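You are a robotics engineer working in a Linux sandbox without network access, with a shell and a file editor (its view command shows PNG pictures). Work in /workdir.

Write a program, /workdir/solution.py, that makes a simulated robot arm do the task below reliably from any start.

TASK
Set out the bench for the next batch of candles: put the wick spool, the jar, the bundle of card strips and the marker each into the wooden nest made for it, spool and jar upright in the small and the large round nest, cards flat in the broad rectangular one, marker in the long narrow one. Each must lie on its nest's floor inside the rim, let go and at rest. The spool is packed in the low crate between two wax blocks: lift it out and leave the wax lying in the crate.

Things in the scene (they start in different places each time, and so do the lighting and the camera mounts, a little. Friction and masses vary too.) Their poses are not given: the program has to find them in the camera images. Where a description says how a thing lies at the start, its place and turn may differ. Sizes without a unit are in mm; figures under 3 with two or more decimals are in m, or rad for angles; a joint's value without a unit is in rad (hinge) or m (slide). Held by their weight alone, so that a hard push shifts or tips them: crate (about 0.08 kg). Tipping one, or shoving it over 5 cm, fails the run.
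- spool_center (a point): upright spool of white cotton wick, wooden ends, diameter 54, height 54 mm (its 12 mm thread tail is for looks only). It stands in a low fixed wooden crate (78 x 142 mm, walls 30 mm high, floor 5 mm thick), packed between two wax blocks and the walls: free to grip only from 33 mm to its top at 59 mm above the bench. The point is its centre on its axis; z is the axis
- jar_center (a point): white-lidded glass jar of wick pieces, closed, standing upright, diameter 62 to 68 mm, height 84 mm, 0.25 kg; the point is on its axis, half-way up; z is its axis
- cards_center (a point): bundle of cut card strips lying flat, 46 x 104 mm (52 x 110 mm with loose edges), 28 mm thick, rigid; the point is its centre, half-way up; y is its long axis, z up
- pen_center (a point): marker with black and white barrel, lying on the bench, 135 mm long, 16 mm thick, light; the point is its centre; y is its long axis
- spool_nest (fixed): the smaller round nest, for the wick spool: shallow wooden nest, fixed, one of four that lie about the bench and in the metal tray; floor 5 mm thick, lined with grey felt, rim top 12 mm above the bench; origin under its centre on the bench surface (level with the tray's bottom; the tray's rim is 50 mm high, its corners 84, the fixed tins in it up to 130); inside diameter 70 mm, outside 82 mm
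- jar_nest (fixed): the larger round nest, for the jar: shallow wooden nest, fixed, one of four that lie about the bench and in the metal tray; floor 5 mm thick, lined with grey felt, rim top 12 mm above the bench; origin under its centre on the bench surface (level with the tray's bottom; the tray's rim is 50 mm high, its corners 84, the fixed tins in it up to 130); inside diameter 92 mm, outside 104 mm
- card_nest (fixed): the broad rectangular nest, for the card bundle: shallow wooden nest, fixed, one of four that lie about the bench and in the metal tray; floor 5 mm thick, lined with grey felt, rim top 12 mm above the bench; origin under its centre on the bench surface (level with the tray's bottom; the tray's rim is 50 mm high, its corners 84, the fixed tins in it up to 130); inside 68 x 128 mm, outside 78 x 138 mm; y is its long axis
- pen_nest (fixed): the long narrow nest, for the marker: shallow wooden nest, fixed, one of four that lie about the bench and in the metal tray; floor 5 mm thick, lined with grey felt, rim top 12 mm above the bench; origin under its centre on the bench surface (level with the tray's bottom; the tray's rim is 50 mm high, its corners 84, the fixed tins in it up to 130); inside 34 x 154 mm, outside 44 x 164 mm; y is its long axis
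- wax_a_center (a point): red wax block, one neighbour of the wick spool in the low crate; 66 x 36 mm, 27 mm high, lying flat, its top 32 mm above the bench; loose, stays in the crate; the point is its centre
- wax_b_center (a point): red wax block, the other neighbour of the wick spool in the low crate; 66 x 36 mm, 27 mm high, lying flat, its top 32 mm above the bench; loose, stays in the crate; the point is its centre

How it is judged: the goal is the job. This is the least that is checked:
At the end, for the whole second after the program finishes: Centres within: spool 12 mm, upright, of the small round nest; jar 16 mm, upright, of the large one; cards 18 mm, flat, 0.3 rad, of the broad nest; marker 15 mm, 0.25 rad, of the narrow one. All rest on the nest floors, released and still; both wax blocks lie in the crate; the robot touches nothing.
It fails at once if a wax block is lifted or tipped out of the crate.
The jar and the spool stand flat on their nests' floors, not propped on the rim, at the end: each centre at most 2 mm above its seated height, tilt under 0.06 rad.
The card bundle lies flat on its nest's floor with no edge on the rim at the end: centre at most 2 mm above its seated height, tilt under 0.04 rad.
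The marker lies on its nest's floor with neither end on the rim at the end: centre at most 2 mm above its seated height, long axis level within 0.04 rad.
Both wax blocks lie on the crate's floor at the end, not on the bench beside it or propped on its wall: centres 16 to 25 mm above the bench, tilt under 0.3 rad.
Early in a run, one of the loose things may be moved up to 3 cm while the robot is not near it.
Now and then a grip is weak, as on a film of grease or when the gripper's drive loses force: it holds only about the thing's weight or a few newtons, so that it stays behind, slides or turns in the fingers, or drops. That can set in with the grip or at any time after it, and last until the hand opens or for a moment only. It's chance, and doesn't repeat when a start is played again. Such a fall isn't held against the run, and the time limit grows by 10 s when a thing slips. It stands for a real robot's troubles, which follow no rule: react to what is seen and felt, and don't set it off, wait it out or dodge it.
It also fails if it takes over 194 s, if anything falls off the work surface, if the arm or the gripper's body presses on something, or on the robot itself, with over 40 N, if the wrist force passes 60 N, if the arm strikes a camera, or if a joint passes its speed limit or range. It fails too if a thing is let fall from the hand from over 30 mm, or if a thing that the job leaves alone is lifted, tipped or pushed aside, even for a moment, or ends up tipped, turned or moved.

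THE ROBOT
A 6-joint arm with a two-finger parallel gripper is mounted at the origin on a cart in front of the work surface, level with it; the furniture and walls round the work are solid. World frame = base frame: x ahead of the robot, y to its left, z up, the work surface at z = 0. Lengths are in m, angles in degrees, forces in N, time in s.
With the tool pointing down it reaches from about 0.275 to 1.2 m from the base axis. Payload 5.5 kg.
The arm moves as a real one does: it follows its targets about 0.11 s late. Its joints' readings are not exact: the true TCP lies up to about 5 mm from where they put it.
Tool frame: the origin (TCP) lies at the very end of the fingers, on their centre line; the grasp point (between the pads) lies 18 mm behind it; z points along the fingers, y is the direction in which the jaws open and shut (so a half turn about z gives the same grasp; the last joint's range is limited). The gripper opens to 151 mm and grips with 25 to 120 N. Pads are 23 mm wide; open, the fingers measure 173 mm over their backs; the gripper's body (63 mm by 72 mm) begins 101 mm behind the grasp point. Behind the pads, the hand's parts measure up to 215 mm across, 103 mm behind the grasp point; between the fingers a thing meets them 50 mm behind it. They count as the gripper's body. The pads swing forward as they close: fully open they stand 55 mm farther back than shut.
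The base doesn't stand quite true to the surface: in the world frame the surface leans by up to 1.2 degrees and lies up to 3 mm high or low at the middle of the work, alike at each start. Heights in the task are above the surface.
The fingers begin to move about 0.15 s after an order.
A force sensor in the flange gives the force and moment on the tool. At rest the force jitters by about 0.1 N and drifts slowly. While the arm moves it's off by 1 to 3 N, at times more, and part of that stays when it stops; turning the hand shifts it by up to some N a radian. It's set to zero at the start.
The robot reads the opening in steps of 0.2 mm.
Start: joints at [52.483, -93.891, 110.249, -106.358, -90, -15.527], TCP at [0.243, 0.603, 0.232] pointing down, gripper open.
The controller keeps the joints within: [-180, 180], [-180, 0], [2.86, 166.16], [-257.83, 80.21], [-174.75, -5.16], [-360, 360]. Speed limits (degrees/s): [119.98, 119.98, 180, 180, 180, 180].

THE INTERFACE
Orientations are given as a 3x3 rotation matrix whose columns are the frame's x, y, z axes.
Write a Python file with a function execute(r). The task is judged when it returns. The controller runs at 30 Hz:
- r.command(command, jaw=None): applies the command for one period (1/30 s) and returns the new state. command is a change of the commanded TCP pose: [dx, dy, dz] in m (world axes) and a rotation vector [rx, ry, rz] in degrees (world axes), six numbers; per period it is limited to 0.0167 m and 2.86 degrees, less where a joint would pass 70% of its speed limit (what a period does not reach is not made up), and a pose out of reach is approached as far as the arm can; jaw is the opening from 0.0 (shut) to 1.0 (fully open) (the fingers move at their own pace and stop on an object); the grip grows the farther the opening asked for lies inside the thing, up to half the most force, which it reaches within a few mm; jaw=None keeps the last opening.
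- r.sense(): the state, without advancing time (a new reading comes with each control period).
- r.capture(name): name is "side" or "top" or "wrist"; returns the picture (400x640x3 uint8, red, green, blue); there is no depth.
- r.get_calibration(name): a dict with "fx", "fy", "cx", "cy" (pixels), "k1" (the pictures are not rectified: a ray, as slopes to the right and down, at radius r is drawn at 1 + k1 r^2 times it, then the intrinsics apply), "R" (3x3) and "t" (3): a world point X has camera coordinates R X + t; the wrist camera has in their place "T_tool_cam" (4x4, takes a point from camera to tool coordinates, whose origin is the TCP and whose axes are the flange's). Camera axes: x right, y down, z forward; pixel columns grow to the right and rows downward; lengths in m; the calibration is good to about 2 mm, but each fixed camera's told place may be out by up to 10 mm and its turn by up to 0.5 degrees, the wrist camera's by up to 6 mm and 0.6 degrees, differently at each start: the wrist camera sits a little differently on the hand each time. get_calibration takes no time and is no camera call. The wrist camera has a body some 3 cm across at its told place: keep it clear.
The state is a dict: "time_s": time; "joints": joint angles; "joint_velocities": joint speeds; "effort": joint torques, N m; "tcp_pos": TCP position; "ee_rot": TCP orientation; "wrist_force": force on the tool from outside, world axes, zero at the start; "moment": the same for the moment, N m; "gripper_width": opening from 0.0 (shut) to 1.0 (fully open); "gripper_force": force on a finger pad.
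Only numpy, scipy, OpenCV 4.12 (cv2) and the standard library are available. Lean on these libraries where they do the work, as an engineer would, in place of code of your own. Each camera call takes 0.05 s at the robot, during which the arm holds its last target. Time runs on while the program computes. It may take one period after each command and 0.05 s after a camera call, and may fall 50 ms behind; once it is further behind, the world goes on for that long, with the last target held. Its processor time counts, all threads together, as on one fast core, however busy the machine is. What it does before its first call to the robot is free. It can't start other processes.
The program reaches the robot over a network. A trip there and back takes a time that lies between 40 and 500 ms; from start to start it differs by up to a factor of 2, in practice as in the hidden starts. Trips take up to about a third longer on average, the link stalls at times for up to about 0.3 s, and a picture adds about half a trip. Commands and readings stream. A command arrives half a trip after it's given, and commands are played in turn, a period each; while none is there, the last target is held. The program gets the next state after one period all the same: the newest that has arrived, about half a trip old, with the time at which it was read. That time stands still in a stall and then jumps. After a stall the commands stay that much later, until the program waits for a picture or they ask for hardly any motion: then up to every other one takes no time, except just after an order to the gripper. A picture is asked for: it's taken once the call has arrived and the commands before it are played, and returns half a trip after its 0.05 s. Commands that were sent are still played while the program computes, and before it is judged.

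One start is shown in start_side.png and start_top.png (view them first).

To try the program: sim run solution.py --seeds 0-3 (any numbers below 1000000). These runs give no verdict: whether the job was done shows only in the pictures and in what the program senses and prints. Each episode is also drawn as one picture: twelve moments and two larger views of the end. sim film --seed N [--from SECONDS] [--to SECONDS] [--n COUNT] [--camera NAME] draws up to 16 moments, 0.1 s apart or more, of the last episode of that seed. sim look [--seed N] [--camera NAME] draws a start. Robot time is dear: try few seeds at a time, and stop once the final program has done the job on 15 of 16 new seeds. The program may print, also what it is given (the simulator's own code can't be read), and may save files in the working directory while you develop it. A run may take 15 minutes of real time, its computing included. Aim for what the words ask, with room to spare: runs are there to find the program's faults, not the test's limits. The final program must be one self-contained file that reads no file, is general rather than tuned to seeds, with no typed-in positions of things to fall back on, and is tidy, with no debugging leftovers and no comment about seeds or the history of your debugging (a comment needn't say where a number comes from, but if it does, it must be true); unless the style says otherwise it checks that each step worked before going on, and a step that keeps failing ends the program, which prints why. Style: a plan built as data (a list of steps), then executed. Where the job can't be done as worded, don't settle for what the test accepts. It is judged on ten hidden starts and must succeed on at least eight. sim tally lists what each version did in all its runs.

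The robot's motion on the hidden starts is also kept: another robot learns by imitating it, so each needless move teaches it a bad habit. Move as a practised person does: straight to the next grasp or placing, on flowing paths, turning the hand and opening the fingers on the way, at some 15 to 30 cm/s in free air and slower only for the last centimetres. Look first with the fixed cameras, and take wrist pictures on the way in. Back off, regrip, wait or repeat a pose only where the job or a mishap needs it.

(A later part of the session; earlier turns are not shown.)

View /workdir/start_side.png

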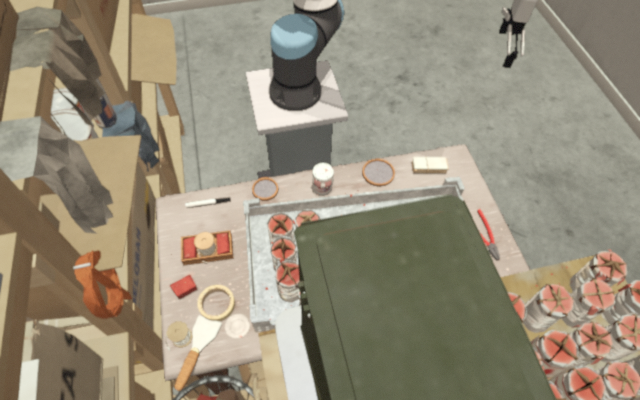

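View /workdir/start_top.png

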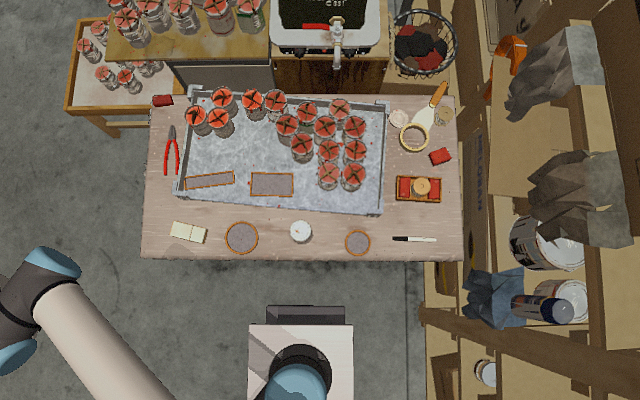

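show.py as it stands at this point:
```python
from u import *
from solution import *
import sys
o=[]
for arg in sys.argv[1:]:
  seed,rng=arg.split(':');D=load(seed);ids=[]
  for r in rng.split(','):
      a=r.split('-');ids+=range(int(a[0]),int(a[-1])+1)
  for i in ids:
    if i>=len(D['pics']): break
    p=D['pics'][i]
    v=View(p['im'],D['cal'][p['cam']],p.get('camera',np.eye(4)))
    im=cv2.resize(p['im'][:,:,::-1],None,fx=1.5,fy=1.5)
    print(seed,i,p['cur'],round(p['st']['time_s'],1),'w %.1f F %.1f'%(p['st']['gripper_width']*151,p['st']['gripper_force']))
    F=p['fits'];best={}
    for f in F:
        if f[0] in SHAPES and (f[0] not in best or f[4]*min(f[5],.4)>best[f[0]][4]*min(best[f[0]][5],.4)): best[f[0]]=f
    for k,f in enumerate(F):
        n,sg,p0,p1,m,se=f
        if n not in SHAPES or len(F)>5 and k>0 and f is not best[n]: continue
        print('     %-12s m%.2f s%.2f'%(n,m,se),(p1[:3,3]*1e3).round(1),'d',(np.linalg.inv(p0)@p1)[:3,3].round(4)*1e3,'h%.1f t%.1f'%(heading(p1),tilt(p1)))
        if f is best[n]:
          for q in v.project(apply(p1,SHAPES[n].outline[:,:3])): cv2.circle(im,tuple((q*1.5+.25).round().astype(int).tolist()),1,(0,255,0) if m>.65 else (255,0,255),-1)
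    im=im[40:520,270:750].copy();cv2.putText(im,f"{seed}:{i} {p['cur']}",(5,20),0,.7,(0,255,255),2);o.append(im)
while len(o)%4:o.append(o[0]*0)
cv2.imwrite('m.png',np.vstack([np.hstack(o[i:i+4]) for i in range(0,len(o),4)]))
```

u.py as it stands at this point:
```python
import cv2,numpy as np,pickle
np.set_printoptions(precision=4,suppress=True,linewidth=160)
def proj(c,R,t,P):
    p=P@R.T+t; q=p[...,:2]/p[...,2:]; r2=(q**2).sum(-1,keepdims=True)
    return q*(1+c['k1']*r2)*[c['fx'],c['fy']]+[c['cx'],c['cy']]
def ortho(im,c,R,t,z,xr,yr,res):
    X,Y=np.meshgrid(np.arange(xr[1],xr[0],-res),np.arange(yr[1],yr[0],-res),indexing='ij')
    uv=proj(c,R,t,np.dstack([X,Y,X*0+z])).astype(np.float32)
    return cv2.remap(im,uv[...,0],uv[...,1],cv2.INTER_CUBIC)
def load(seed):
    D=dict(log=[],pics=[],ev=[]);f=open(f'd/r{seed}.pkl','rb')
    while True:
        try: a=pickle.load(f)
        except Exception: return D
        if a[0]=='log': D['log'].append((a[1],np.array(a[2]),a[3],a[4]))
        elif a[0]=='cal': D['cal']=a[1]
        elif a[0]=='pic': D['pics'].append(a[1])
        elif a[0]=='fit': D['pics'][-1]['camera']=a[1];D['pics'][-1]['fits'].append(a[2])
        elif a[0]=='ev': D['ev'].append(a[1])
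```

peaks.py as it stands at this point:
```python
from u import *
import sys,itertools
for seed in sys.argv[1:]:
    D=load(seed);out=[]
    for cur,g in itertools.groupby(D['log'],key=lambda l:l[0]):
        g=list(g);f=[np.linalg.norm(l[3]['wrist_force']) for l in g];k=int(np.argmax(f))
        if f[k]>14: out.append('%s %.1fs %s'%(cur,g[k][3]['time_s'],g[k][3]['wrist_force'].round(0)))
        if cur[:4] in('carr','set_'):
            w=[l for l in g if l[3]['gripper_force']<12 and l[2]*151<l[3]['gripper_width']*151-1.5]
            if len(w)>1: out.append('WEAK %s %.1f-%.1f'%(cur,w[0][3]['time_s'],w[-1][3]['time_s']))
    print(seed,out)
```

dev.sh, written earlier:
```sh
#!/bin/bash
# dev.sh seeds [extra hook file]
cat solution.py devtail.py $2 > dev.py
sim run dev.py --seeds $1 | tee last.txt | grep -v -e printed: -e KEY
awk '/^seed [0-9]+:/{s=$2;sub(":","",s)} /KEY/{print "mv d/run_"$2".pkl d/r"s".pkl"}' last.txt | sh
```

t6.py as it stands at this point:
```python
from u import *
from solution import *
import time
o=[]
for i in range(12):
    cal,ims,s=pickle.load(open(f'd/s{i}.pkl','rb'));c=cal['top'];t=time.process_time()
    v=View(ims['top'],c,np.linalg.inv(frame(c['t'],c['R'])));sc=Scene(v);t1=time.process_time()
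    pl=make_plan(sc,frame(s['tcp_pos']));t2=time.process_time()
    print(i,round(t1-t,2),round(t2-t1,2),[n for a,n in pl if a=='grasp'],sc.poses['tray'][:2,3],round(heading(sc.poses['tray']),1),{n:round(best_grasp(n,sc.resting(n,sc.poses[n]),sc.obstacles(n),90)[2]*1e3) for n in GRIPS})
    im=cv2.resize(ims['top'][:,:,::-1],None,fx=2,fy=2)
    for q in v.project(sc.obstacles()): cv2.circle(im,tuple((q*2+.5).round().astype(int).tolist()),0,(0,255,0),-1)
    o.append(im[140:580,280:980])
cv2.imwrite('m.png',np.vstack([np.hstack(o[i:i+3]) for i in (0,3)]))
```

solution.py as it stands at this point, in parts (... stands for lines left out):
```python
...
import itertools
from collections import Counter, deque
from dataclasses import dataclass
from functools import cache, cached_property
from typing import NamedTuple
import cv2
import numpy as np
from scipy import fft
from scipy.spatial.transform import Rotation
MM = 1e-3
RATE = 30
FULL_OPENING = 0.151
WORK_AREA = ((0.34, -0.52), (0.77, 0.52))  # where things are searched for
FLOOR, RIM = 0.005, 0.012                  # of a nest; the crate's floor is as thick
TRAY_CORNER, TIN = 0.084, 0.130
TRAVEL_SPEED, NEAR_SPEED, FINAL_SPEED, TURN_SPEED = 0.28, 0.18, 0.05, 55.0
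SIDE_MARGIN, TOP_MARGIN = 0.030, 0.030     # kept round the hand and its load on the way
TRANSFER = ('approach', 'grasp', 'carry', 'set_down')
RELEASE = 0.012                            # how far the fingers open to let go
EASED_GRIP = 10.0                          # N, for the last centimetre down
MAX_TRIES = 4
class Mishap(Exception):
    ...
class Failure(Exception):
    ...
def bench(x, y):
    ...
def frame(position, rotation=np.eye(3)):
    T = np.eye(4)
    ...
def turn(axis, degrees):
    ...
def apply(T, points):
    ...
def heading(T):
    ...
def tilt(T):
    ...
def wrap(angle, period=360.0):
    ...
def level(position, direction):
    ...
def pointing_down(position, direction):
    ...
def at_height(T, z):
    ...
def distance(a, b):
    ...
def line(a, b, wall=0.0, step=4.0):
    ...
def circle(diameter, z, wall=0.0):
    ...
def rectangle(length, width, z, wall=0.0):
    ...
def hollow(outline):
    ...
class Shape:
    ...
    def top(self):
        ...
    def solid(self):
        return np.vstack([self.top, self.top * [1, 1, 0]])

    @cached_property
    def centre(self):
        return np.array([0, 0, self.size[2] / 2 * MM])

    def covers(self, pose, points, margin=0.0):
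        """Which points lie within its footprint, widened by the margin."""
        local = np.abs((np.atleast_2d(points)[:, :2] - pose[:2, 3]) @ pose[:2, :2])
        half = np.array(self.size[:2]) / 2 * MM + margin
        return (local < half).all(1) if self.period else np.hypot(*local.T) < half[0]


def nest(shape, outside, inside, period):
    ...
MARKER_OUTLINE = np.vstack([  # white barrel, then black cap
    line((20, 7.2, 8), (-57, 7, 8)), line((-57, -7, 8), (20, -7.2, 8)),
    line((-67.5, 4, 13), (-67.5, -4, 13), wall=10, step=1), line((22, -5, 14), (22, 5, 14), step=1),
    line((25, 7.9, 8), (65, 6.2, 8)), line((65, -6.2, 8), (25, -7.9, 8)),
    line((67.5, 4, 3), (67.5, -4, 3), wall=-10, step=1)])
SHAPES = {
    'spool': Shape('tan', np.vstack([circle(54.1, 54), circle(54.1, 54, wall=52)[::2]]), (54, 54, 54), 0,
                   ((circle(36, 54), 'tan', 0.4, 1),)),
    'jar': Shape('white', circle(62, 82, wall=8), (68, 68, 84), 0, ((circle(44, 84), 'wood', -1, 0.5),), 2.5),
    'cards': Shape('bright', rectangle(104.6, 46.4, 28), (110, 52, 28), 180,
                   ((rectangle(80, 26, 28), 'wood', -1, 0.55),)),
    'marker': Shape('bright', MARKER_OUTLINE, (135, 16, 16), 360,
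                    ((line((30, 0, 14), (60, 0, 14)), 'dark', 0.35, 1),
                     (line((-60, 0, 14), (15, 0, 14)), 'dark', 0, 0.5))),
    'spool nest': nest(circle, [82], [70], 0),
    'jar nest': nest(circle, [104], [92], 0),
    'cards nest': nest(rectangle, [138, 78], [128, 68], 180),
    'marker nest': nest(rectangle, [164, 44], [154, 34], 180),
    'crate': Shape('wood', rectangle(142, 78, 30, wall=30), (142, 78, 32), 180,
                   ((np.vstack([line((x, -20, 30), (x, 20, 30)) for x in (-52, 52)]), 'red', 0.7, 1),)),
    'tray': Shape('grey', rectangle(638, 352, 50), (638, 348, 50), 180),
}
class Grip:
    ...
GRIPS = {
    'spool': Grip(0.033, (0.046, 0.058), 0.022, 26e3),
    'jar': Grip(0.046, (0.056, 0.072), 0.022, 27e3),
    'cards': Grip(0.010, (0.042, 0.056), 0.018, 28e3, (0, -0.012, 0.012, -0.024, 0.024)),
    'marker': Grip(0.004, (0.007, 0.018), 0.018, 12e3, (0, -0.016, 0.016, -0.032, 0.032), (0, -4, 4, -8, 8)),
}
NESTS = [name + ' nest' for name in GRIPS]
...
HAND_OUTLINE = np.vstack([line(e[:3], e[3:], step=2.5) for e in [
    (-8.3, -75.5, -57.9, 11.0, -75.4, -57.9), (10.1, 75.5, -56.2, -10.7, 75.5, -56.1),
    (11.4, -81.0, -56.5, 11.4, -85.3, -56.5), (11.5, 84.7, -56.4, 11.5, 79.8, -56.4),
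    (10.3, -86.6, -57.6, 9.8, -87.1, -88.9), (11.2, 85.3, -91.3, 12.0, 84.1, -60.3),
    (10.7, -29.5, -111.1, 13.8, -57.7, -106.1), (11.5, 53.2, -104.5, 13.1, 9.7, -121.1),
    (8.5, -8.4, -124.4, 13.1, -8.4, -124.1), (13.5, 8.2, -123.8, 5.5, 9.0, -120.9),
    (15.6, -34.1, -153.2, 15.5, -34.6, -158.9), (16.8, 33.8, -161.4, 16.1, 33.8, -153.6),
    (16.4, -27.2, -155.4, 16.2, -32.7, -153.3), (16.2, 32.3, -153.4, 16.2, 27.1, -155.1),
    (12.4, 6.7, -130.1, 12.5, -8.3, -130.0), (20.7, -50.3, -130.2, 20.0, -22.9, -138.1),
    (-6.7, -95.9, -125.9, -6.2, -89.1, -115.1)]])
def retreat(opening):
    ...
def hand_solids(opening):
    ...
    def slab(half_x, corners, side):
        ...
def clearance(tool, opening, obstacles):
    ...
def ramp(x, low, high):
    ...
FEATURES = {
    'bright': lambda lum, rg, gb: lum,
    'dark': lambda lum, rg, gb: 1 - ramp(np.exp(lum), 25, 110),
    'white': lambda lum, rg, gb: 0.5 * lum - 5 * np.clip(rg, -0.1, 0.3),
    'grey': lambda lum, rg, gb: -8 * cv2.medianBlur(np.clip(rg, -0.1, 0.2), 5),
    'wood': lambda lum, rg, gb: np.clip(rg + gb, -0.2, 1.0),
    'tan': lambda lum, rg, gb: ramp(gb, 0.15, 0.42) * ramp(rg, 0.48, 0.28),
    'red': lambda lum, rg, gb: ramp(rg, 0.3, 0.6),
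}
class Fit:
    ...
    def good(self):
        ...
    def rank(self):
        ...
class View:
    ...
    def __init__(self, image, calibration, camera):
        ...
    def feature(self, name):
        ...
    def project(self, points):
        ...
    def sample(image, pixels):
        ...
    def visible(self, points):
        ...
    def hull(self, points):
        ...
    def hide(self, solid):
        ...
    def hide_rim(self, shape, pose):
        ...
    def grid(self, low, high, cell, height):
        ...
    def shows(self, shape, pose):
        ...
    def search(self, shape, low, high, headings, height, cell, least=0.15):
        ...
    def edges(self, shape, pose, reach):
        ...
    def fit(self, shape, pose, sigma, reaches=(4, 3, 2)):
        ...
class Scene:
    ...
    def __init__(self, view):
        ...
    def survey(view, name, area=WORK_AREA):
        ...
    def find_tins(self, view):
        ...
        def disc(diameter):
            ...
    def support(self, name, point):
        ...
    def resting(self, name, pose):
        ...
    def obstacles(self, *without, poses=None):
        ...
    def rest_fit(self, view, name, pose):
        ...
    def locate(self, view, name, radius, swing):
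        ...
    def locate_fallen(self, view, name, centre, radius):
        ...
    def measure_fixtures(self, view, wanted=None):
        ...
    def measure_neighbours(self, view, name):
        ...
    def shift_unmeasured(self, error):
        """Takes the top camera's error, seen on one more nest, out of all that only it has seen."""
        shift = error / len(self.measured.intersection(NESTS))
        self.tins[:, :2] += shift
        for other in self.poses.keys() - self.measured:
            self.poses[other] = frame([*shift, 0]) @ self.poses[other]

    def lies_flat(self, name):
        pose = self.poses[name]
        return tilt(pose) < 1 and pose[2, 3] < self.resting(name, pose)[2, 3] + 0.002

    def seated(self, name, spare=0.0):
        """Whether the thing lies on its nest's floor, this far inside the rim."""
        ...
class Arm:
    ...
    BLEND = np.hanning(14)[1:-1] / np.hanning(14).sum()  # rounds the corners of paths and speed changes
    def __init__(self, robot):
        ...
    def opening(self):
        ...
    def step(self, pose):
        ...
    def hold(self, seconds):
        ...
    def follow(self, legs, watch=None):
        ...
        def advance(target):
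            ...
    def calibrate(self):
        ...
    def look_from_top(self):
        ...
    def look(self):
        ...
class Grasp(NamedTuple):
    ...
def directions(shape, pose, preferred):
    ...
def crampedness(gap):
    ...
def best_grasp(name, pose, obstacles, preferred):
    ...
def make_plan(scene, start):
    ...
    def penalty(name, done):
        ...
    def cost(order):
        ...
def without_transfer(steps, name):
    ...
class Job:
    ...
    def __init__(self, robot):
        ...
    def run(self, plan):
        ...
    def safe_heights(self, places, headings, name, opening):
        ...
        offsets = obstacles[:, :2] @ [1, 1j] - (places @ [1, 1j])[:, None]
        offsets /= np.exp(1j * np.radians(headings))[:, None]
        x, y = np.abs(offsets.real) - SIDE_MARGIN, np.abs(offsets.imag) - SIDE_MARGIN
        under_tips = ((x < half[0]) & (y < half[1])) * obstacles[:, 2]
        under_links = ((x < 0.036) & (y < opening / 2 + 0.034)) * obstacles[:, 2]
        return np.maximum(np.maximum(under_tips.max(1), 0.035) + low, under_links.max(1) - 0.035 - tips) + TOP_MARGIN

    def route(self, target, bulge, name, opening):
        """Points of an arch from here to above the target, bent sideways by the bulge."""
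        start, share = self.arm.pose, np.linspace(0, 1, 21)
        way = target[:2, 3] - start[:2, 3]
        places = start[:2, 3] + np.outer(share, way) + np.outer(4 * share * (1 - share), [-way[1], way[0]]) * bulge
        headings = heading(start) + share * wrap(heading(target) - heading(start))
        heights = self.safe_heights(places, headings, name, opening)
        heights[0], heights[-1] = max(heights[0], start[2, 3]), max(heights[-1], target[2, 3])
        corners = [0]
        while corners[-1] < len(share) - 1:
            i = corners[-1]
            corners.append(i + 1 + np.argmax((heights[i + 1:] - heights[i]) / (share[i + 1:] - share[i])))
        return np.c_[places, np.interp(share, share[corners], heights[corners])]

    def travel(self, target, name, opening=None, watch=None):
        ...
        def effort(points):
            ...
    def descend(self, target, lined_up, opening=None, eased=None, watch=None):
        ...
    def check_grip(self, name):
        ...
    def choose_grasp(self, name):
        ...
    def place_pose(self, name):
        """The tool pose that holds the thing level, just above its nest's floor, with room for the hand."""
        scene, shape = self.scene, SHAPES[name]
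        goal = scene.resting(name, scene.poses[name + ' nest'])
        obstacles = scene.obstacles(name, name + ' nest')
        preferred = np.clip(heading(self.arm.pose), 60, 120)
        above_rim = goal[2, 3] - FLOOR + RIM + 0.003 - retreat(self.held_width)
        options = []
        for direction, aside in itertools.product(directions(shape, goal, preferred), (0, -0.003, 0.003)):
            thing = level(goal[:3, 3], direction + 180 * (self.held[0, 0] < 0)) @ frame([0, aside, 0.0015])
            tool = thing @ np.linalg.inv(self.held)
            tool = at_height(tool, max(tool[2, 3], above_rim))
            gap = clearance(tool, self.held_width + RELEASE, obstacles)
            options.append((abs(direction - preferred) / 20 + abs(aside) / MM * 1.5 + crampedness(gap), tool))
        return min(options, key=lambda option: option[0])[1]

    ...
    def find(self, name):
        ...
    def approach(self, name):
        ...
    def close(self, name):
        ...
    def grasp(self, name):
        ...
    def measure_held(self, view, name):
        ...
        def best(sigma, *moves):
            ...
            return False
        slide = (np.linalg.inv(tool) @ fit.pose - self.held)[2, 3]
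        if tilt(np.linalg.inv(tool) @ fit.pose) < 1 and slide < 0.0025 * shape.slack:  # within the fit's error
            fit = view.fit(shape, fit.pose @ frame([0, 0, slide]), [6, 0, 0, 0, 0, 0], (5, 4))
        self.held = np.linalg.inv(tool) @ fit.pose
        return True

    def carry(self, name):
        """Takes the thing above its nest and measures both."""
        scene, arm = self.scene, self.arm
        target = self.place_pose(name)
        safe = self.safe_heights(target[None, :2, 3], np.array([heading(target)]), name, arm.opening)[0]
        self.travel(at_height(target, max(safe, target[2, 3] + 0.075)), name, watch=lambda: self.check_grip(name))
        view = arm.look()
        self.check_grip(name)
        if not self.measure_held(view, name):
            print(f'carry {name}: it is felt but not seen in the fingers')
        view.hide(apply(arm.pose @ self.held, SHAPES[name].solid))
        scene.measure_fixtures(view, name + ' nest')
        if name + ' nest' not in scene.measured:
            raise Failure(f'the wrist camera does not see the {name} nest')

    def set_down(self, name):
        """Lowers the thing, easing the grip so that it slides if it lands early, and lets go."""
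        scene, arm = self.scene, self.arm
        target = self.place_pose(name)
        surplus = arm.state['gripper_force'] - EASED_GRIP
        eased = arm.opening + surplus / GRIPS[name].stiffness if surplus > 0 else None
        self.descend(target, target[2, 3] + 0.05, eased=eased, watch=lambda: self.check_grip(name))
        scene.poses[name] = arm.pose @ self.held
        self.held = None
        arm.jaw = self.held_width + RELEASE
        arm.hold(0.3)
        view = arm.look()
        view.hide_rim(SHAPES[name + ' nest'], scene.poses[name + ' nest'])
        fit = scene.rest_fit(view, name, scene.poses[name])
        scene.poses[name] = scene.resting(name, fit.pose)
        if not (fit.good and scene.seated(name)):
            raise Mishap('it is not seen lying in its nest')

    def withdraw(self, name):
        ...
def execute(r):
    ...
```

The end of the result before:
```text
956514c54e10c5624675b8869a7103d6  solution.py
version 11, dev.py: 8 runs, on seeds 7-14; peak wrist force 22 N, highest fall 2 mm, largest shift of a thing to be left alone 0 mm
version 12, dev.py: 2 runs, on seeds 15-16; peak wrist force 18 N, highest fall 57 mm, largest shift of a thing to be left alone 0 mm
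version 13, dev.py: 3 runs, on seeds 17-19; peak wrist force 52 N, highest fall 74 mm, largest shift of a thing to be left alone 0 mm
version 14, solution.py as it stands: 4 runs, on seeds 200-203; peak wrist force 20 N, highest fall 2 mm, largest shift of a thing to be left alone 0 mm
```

```bash
cd /workdir && ./dev.sh 202; python3 show.py 202:2-3; python3 - <<'E'
from u import *
D=load(202)
print(D['ev'][0][5])
for k,v in D['ev'][-1][2].items(): print(k,(v[:3,3]*1e3).round(1),np.degrees(np.arctan2(v[1,0],v[0,0])).round(1))
for p in D['pics'][2:]:
    for f in p['fits']: print(p['cur'],f[0],(f[3][:3,3]*1e3).round(1),round(f[4],2),round(f[5],2))
cv2.imwrite('m2.png',np.hstack([cv2.resize(p['im'][:,:,::-1],None,fx=1.5,fy=1.5) for p in D['pics'][2:4]]))
E
grep -n "good" solution.py
```

View /workdir/m2.png

```text
seed 202: ran (8.47 s, 0.79 s of it while the program computed)
  peaks (forces smoothed over 0.04 s; joint_speed as a share of its limit): {'wrist_N': 17.1, 'joint_speed': 0.26}
    Stopped: the wrist camera does not see the marker nest.
    t=7.0
seed 202 drawn, picture: /workdir/pics/film_58_202.png
1 run
202 2 approach marker 3.7 w 34.1 F 0.0
     marker       m1.00 s0.99 [459.1 437.    1.2] d [-1.4  1.   0.1] h93.5 t0.0
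     marker       m1.00 s0.99 [459.1 437.    1.2] d [ 1.5 -0.2  0.1] h93.5 t0.0
     marker       m0.82 s0.94 [459.4 429.4   1. ] d [ 6.1  1.1 -0. ] h93.4 t0.0
     marker       m0.30 s0.90 [469.8 431.5   1.1] d [ 0.4  1.1 -0. ] h106.2 t0.0
202 3 carry marker 7.0 w 9.1 F 62.3
     marker       m0.94 s0.58 [600.4 302.4 114.1] d [0.4 0.5 1.7] h89.3 t0.0
     marker       m0.98 s0.58 [600.4 302.1 112.5] d [-0.3  0.   0. ] h89.3 t0.0
     marker nest  m0.62 s0.41 [598.8 292.3   0.1] d [-3.7 -0.  -0. ] h89.3 t0.0
[[-0.003  -0.9471 -0.321   0.0914]
 [ 1.     -0.0017 -0.0044 -0.0112]
 [ 0.0036 -0.321   0.9471 -0.2265]
 [ 0.      0.      0.      1.    ]]
tray [685.   55.8  -1.5] 85.4
spool nest [ 421.4 -303.3   -4.2] -0.0
jar nest [434.1 145.9  -0.9] 0.0
cards nest [595.4  99.2  -1.3] 94.7
marker nest [600.9 302.    0.2] 89.3
crate [ 586.7 -375.1   -4.7] 96.7
jar [ 488.9 -394.2   -4.8] 0.0
cards [449.5 -22.8  -2.2] 87.4
marker [459.1 437.    1.1] 93.5
spool [ 587.3 -376.9    0.3] 0.0
approach marker marker [459.1 437.    1.2] 1.0 0.99
approach marker marker [459.1 437.    1.2] 1.0 0.99
approach marker marker [459.4 429.4   1. ] 0.82 0.94
approach marker marker [469.8 431.5   1.1] 0.3 0.9
carry marker marker [600.4 302.4 114.1] 0.94 0.58
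carry marker marker [600.4 302.1 112.5] 0.98 0.58
carry marker marker nest [599.  309.5   0.2] 0.6 0.49
carry marker marker nest [599.  309.5   0.2] 0.6 0.49
carry marker marker nest [598.8 292.3   0.1] 0.62 0.41
carry marker marker nest [599.3 327.    0.3] 0.44 0.57
271:    def good(self):
495:        return self.resting(name, fit.pose) if fit.good and view.shows(shape, fit.pose) else None
628:        if not fit.good:
905:        if not fit.good:
911:        if not fit.good:
949:        if not (fit.good and scene.seated(name)):
```

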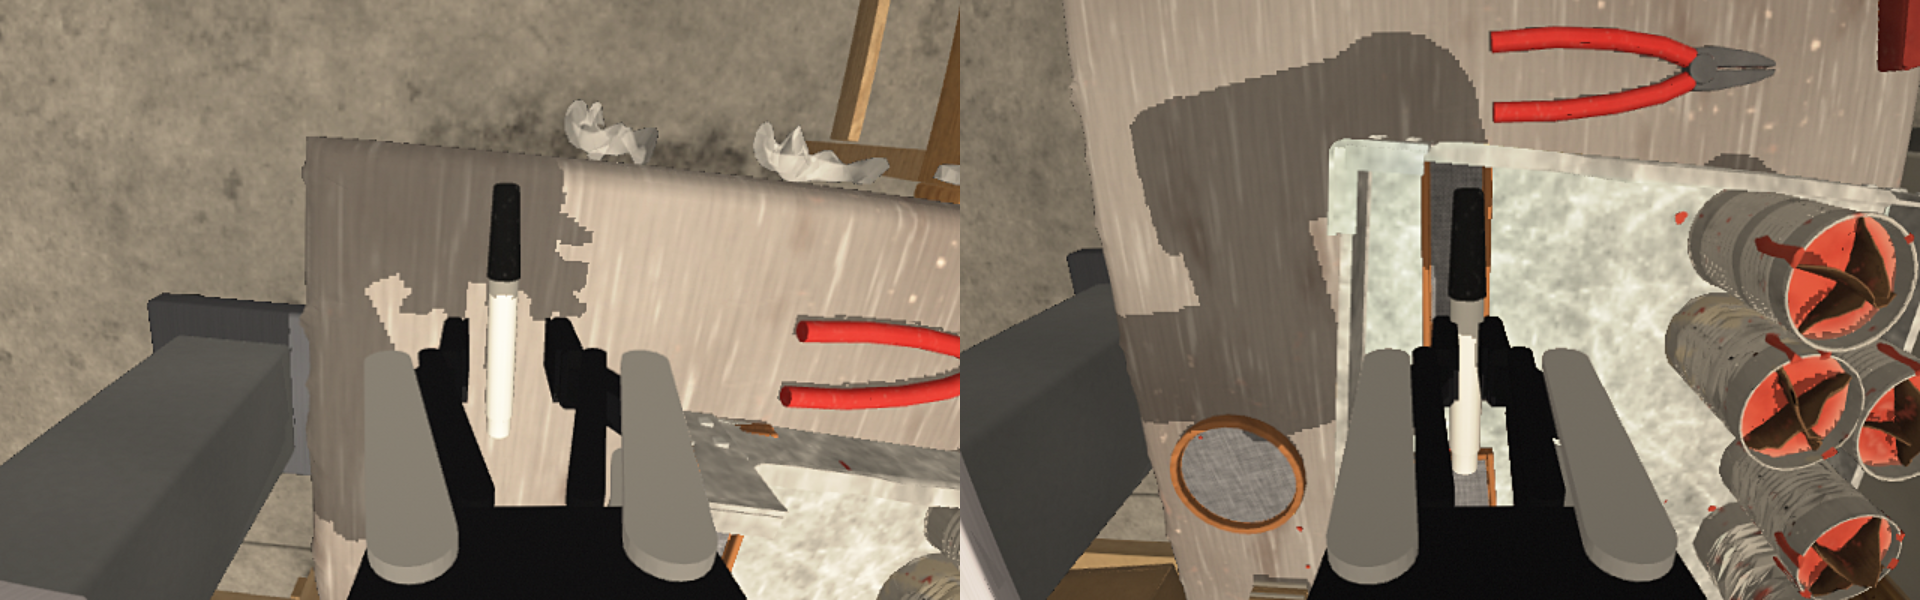

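```bash
cd /workdir && cat > t12.py <<'E'
from u import *
from solution import *
D=load(202);p=D['pics'][0];c=D['cal']['top'];v=View(p['im'],c,np.linalg.inv(frame(c['t'],c['R'])));sc=Scene(v)
print(v.camera[:3,3])
def draw(v,im,k):
    im=cv2.resize(im[:,:,::-1],None,fx=k,fy=k,interpolation=cv2.INTER_CUBIC)
    for q in v.project(sc.obstacles('marker')): cv2.circle(im,tuple(((q+.5)*k-.5).round().astype(int).tolist()),1,(0,255,0),-1)
    return im
a=draw(v,p['im'],8)[120*8:120*8+900,150*8:150*8+900]
p=D['pics'][3];b=draw(View(p['im'],D['cal']['wrist'],p['camera']),p['im'],3)[150:1050,500:1400]
cv2.imwrite('m2.png',np.hstack([a,b]))
for seed in [7,8,9,10,11,12,13,14,15,16,17,18,19]:
    D=load(seed);o=[]
    for p in D['pics'][2:]:
        for n in NESTS:
            F=[f for f in p['fits'] if f[0]==n]
            if F:
                f=min(F,key=lambda f:-f[4]*min(f[5],.5)**.5);o.append('%s%s %.2f/%.2f'%('*' if p['cur']=='carry '+n[:-5] else '',n[:3],f[4],f[5]))
    print(seed,' '.join(o))
E
python3 t12.py
```

View /workdir/m2.png

```text
[ 0.2831 -0.0272  1.3598]
7 *spo 0.99/0.58 *car 0.96/0.45 jar 0.82/0.88 *mar 1.00/0.41 *jar 1.00/0.60
8 *spo 1.00/0.61 mar 0.99/0.82 *mar 0.99/0.51 jar 0.88/1.00 *car 0.99/0.38 *jar 1.00/0.60
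9 *jar 1.00/0.53 mar 0.97/0.96 *spo 0.96/0.62 *car 0.96/0.41 *mar 0.95/0.43
10 *car 0.99/0.34 spo 0.78/1.00 *mar 0.86/0.59 *spo 0.96/0.62 jar 0.84/0.95 *jar 1.00/0.59
11 spo 0.85/1.00 *jar 0.94/0.55 *mar 0.98/0.51 *car 1.00/0.39 *spo 0.92/0.61
12 spo 0.75/0.94 *car 0.93/0.38 mar 0.99/0.83 *mar 0.98/0.51 *jar 1.00/0.57 *spo 1.00/0.67
13 *spo 1.00/0.48 *jar 1.00/0.60 *mar 0.92/0.51 *car 0.97/0.36
14 *car 1.00/0.35 *mar 0.97/0.53 *spo 1.00/0.62 jar 0.94/1.00 *jar 0.97/0.60
15 
16 
17 *car 0.99/0.29 *jar 0.97/0.56 mar 0.99/1.00 *mar 0.99/0.51 *spo 1.00/0.60
18 
19 *mar 1.00/0.47 *car 0.99/0.37 *spo 1.00/0.57 *jar 0.95/0.59
```

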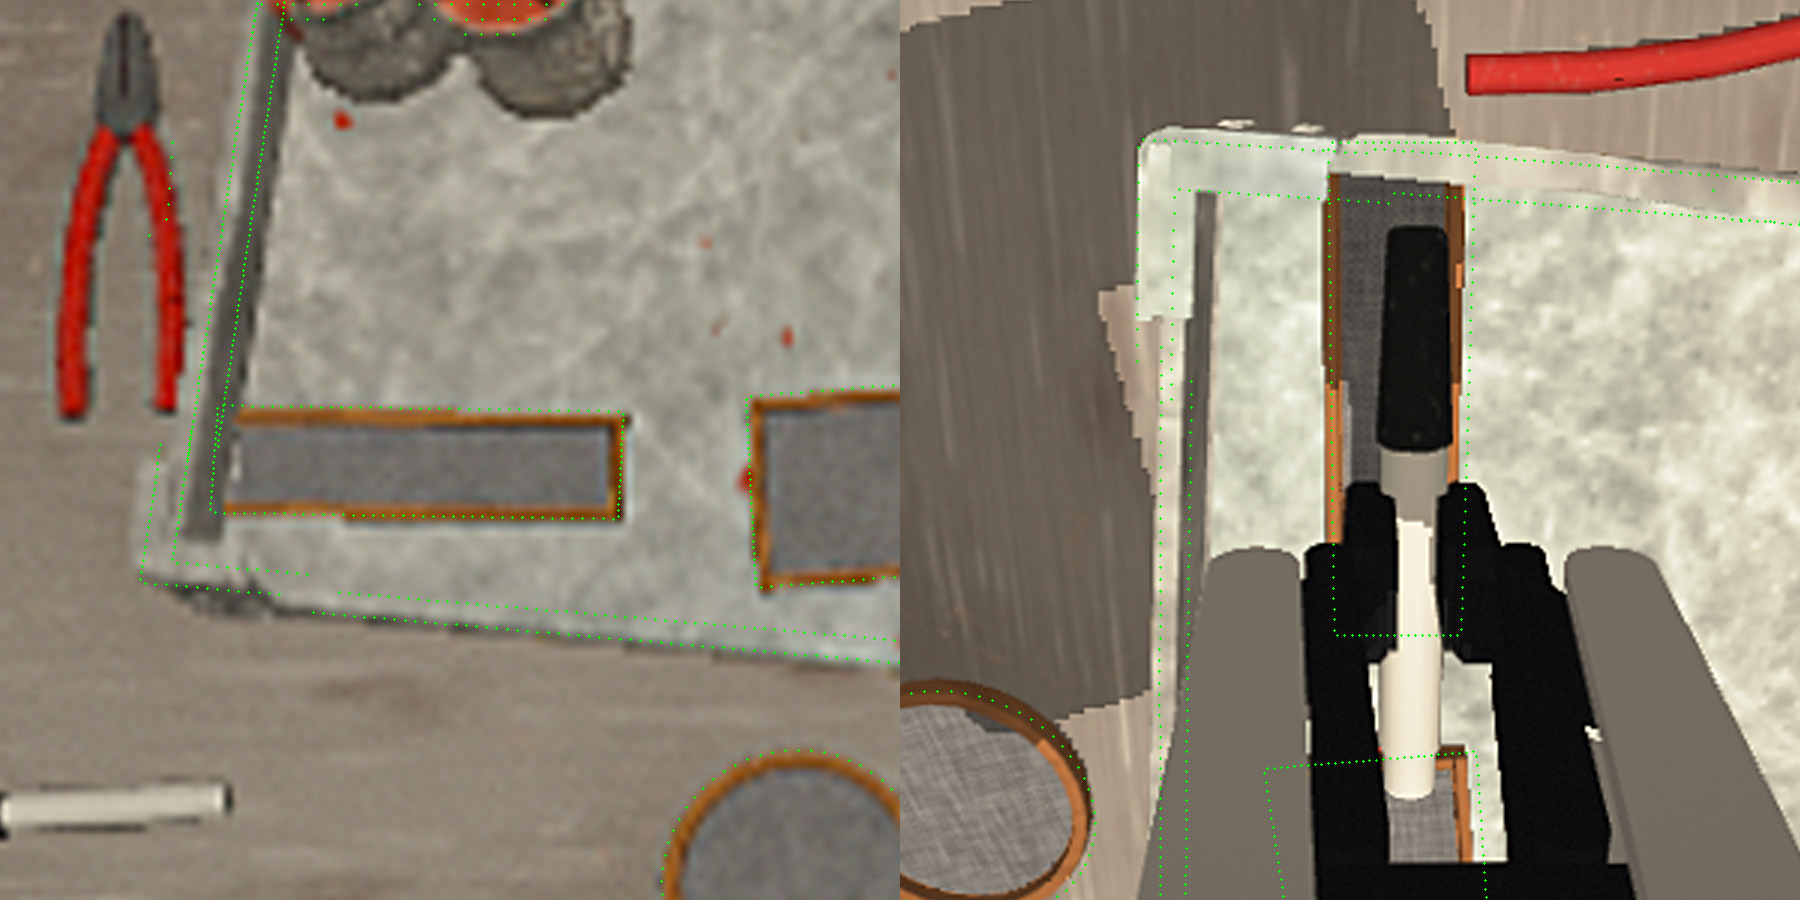

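```bash
cd /workdir && cp solution.py d/old/sol_v14.py && python3 - <<'E'
exec(open('ed.py').read())
between("    def covers(self","def nest(",'''    def gaps(self, pose, points):
        """How far points lie outside its footprint."""
        local = np.abs((np.atleast_2d(points)[:, :2] - pose[:2, 3]) @ pose[:2, :2])
        half = np.array(self.size[:2]) / 2 * MM
        return (local - half).max(1) if self.period else np.hypot(*local.T) - half[0]

    def covers(self, pose, points, margin=0.0):
        return self.gaps(pose, points) < margin


''')
rep("    def lies_flat(self, name):",'''    def end_by_wall(self, name, direction):
        """Whether the tray's wall may hide the end of an oblong nest that lies in this direction."""
        shape, pose = SHAPES[name], self.poses[name]
        if not shape.period:
            return False
        end = apply(level(pose[:3, 3], direction), np.array([shape.size[0] / 2 * MM, 0, 0]))
        return -0.022 < SHAPES['tray'].gaps(self.poses['tray'], end)[0] < 0.005

    def lies_flat(self, name):''')
rep("    def route(self, target,",'''    def safe_height(self, name, *poses):
        places, headings = np.array([pose[:2, 3] for pose in poses]), [heading(pose) for pose in poses]
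        return self.safe_heights(places, headings, name, self.arm.opening).max()

    def route(self, target,''')
between("        for direction, aside in itertools.product(directions(shape, goal","        return min(options",'''        offsets = ((0, 0), (0, -0.003), (0, 0.003), (-0.004, 0), (0.004, 0))
        for direction, (along, aside) in itertools.product(directions(shape, goal, preferred), offsets):
            thing = level(goal[:3, 3], direction + 180 * (self.held[0, 0] < 0)) @ frame([along, aside, 0.0015])
            tool = thing @ np.linalg.inv(self.held)
            tool = at_height(tool, max(tool[2, 3], above_rim))
            gaps = clearance(tool, self.held_width + RELEASE, obstacles), shape.gaps(thing, obstacles).min()
            awkwardness = abs(direction - preferred) / 20 + (1.5 * abs(aside) + 0.7 * abs(along)) / MM
            options.append((awkwardness + sum(map(crampedness, gaps)), tool))
''')
rep("just above its nest's floor, with room for the hand.","just above its nest's floor, with room round both.")
between("    def carry(self","    def set_down",'''    def carry(self, name):
        """Takes the thing above its nest and measures both.

        From there only the nest's far end shows; if that is hidden, the look is taken from farther back.
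        """
        scene, arm, home = self.scene, self.arm, name + ' nest'
        target = self.place_pose(name)
        lookouts = [target, target @ frame([-0.08, 0.03, 0])]
        for lookout in lookouts[1:] if scene.end_by_wall(home, heading(target)) else lookouts:
            height = max(self.safe_height(name, lookout, target), target[2, 3] + 0.075)
            self.travel(at_height(lookout, height), name, watch=lambda: self.check_grip(name))
            view = arm.look()
            self.check_grip(name)
            if not self.measure_held(view, name):
                print(f'carry {name}: it is felt but not seen in the fingers')
            view.hide(apply(arm.pose @ self.held, SHAPES[name].solid))
            scene.measure_fixtures(view, home)
            if home in scene.measured:
                return
        raise Failure(f'the wrist camera does not see the {home}')

''')
rep("""        self.descend(target, target[2, 3] + 0.05, eased=eased,""","""        lined_up = max(target[2, 3] + 0.05, self.safe_height(name, arm.pose, target) - 0.02)
        self.descend(target, lined_up, eased=eased,""")
save()
E
cat > t13.py <<'E'
from u import *
from solution import *
import glob
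c=pickle.load(open('d/s0.pkl','rb'))[0]['top']
cam=np.mean([np.linalg.inv(frame(k['t'],k['R'])) for k in [pickle.load(open(f'd/s{i}.pkl','rb'))[0]['top'] for i in range(12)]],0);U,_,V=np.linalg.svd(cam[:3,:3]);cam[:3,:3]=U@V
ims=[(str(i),pickle.load(open(f'd/s{i}.pkl','rb'))[1]['top']) for i in range(12)]+[(f[3:-4],cv2.imread(f)[:,:,::-1]) for f in sorted(glob.glob('d/t1*.png'))]+[(str(s),load(s)['pics'][0]['im']) for s in (12,13,14,15,16,17,18,19,202)]
for k,im in ims:
    sc=Scene(View(im,c,cam));o=[]
    for n in GRIPS:
        P=sc.poses[n+' nest'];d=90+wrap(heading(P)-90,180)
        g=SHAPES[n].gaps(P,sc.obstacles(*GRIPS,n+' nest','crate')).min()*1e3
        h=sc.end_by_wall(n+' nest',d)
        if g<14 or h: o.append('%s gap %.0f %s'%(n,g,'HIDDEN' if h else ''))
    if o: print(k,o)
E
python3 t13.py
```

```text
0 ['marker gap 0 HIDDEN']
5 ['marker gap 8 HIDDEN']
104 ['cards gap 14 HIDDEN']
107 ['marker gap 9 HIDDEN']
108 ['cards gap 19 HIDDEN']
109 ['marker gap 14 HIDDEN']
117 ['marker gap 13 HIDDEN']
118 ['cards gap 17 HIDDEN']
119 ['marker gap 6 HIDDEN']
130 ['marker gap 21 HIDDEN']
131 ['marker gap 7 HIDDEN']
138 ['marker gap 11 HIDDEN']
13 ['cards gap 5 HIDDEN']
202 ['marker gap 1 HIDDEN']
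```

```bash
cd /workdir && cp d/r13.pkl d/old/r13.pkl; ./dev.sh 202; ./dev.sh 0; ./dev.sh 13; python3 peaks.py 202 0 13; python3 replay.py 202 0 13 | grep -e carry -e set_down; python3 - <<'E'
from u import *
for s,n in((202,'marker'),(0,'marker'),(13,'cards')):
    print(s,[i for i,p in enumerate(load(s)['pics']) if p['cur'] in('carry '+n,'set_down '+n)])
E
```

```text
seed 202: ran (37.07 s, 0.77 s of it while the program computed)
  peaks (forces smoothed over 0.04 s; joint_speed as a share of its limit): {'wrist_N': 17.51, 'joint_speed': 0.31}
    All four things lie in their nests.
    t=35.5
seed 202 drawn, picture: /workdir/pics/film_59_202.png
1 run
seed 0: ran (38.33 s, 1.31 s of it while the program computed)
  peaks (forces smoothed over 0.04 s; joint_speed as a share of its limit): {'wrist_N': 21.43, 'joint_speed': 0.33}
    All four things lie in their nests.
    t=36.8
seed 0 drawn, picture: /workdir/pics/film_60_0.png
1 run
seed 13: ran (38.75 s, 0.58 s of it while the program computed)
  peaks (forces smoothed over 0.04 s; joint_speed as a share of its limit): {'wrist_N': 18.45, 'joint_speed': 0.34}
    All four things lie in their nests.
    t=37.2
seed 13 drawn, picture: /workdir/pics/film_61_13.png
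1 run
202 ['grasp marker 4.9s [-5. -5. 23.]', 'grasp spool 22.2s [-6.  6. 31.]', 'grasp jar 29.4s [ 0.  0. 21.]']
0 ['grasp marker 5.3s [-13.  -6.  31.]', 'carry marker 5.3s [-8. -2. 16.]', 'grasp jar 23.8s [-13.   4.  39.]', 'carry jar 24.0s [-3.  1. 14.]']
13 ['grasp jar 12.9s [ 1. -1. 23.]', 'grasp marker 22.3s [-1.  4. 24.]', 'grasp cards 31.0s [-5.  3. 35.]']
cards  carry    202:6  m0.96 s0.53 slide -1.0 n2 -> d[ 0.4 -0.1  0. ] t0 
cards  carry    0:6    m0.77 s0.58 slide  1.0 n2 -> d[0.6 0.  0. ] t0 
cards  carry    13:12  m0.89 s0.63 slide -1.2 n2 -> d[ 0.6 -0.3  0. ] t0 
cards  set_down 202:7  m0.96 s0.62 off[-0. -0.]  loose m0.98 dz -0.3 t1.0
cards  set_down 0:7    m0.98 s0.61 off[-0.2  0.2]  loose m1.00 dz -0.0 t1.5
cards  set_down 13:13  m0.97 s0.64 off[-4.1 -0.1]  loose m0.98 dz  0.1 t1.0
jar    carry    202:12 m1.00 s0.48 slide -3.8 n2 -> d[ 0.3 -0.1  0. ] t0 
jar    carry    0:9    m0.97 s0.52 slide -3.1 n2 -> d[ 1.1 -0.4  0. ] t0 
jar    carry    13:6   m0.91 s0.53 slide -3.7 n2 -> d[ 0.1 -0.4  0. ] t0 
jar    set_down 202:13 m1.00 s0.66 off[-0.2  0.7]  loose m0.93 dz -0.6 t2.9
jar    set_down 0:10   m0.93 s0.62 off[-0.2  1.7]  loose m0.93 dz  1.5 t1.4
jar    set_down 13:7   m0.90 s0.64 off[-1.1  1.5]  loose m0.90 dz  2.4 t1.0
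marker carry    202:3  m1.00 s0.60 slide -0.3 n2 -> d[ 0.  -0.4 -0. ] t0 
marker carry    0:3    m0.98 s0.55 slide -1.9 n2 -> d[ 0.1 -0.4 -0. ] t0 
marker carry    13:9   m0.94 s0.57 slide -2.8 n2 -> d[ 0.6 -0.7 -0. ] t0 
marker set_down 202:4  m1.00 s0.86 off[-4.  -0.2]  loose m1.00 dz  1.1 t2.7
marker set_down 0:4    m0.98 s0.71 off[-4.1  0.3]  loose m0.98 dz  3.3 t0.0
marker set_down 13:10  m1.00 s0.70 off[0.1 2.1]  loose m1.00 dz  4.0 t0.5
spool  carry    202:9  m0.93 s0.64 slide  0.8 n2 -> d[ 0.5 -0.2 -0. ] t0 
spool  carry    0:12   m1.00 s0.58 slide  0.7 n2 -> d[ 1.4 -0.3 -0. ] t0 
spool  carry    13:3   m0.98 s0.59 slide  0.7 n2 -> d[ 0.3 -0.2  0. ] t0 
spool  set_down 202:10 m0.97 s0.76 off[-0.1  0.1]  loose m0.97 dz -0.3 t0.5
spool  set_down 0:13   m0.96 s0.78 off[-0.4 -0.5]  loose m0.97 dz -0.1 t0.5
spool  set_down 13:4   m0.97 s0.77 off[ 0.  -0.1]  loose m0.96 dz -0.3 t0.7
202 [3, 4]
0 [3, 4]
13 [12, 13]
```

```bash
cd /workdir && python3 show.py 202:3-4 0:3-4 13:12-13 13:9-10 | grep -e nest -e carry -e set_down
```

View /workdir/m.png

```text
202 3 carry marker 7.2 w 9.1 F 62.3
     jar nest     m0.96 s1.00 [431.2 145.6  -1.3] d [-2.9 -0.3 -0.3] h0.0 t0.0
     marker nest  m0.80 s0.91 [598.3 300.2  -0. ] d [-1.5 -0.4 -0.2] h89.4 t0.0
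202 4 set_down marker 9.6 w 21.2 F 0.0
0 3 carry marker 7.4 w 9.1 F 62.3
     spool nest   m0.98 s1.00 [424.4 185.3  -0.8] d [-3.6 -3.4 -0.2] h-0.0 t0.0
     marker nest  m0.71 s1.00 [604.9 300.2   0. ] d [ 0.2  0.4 -0.1] h82.3 t0.0
0 4 set_down marker 10.0 w 21.2 F 0.0
13 12 carry cards 33.8 w 43.8 F 61.7
     cards nest   m0.92 s0.69 [612.5 300.1  -0.3] d [-0.1 -0.7 -0.4] h95.3 t0.0
13 13 set_down cards 36.3 w 55.8 F 0.0
13 9 carry marker 25.6 w 9.1 F 62.3
     marker nest  m0.93 s0.51 [580.7  90.2  -1.5] d [ 1.2 -1.1 -0.1] h87.6 t0.0
13 10 set_down marker 27.3 w 21.2 F 0.0
```

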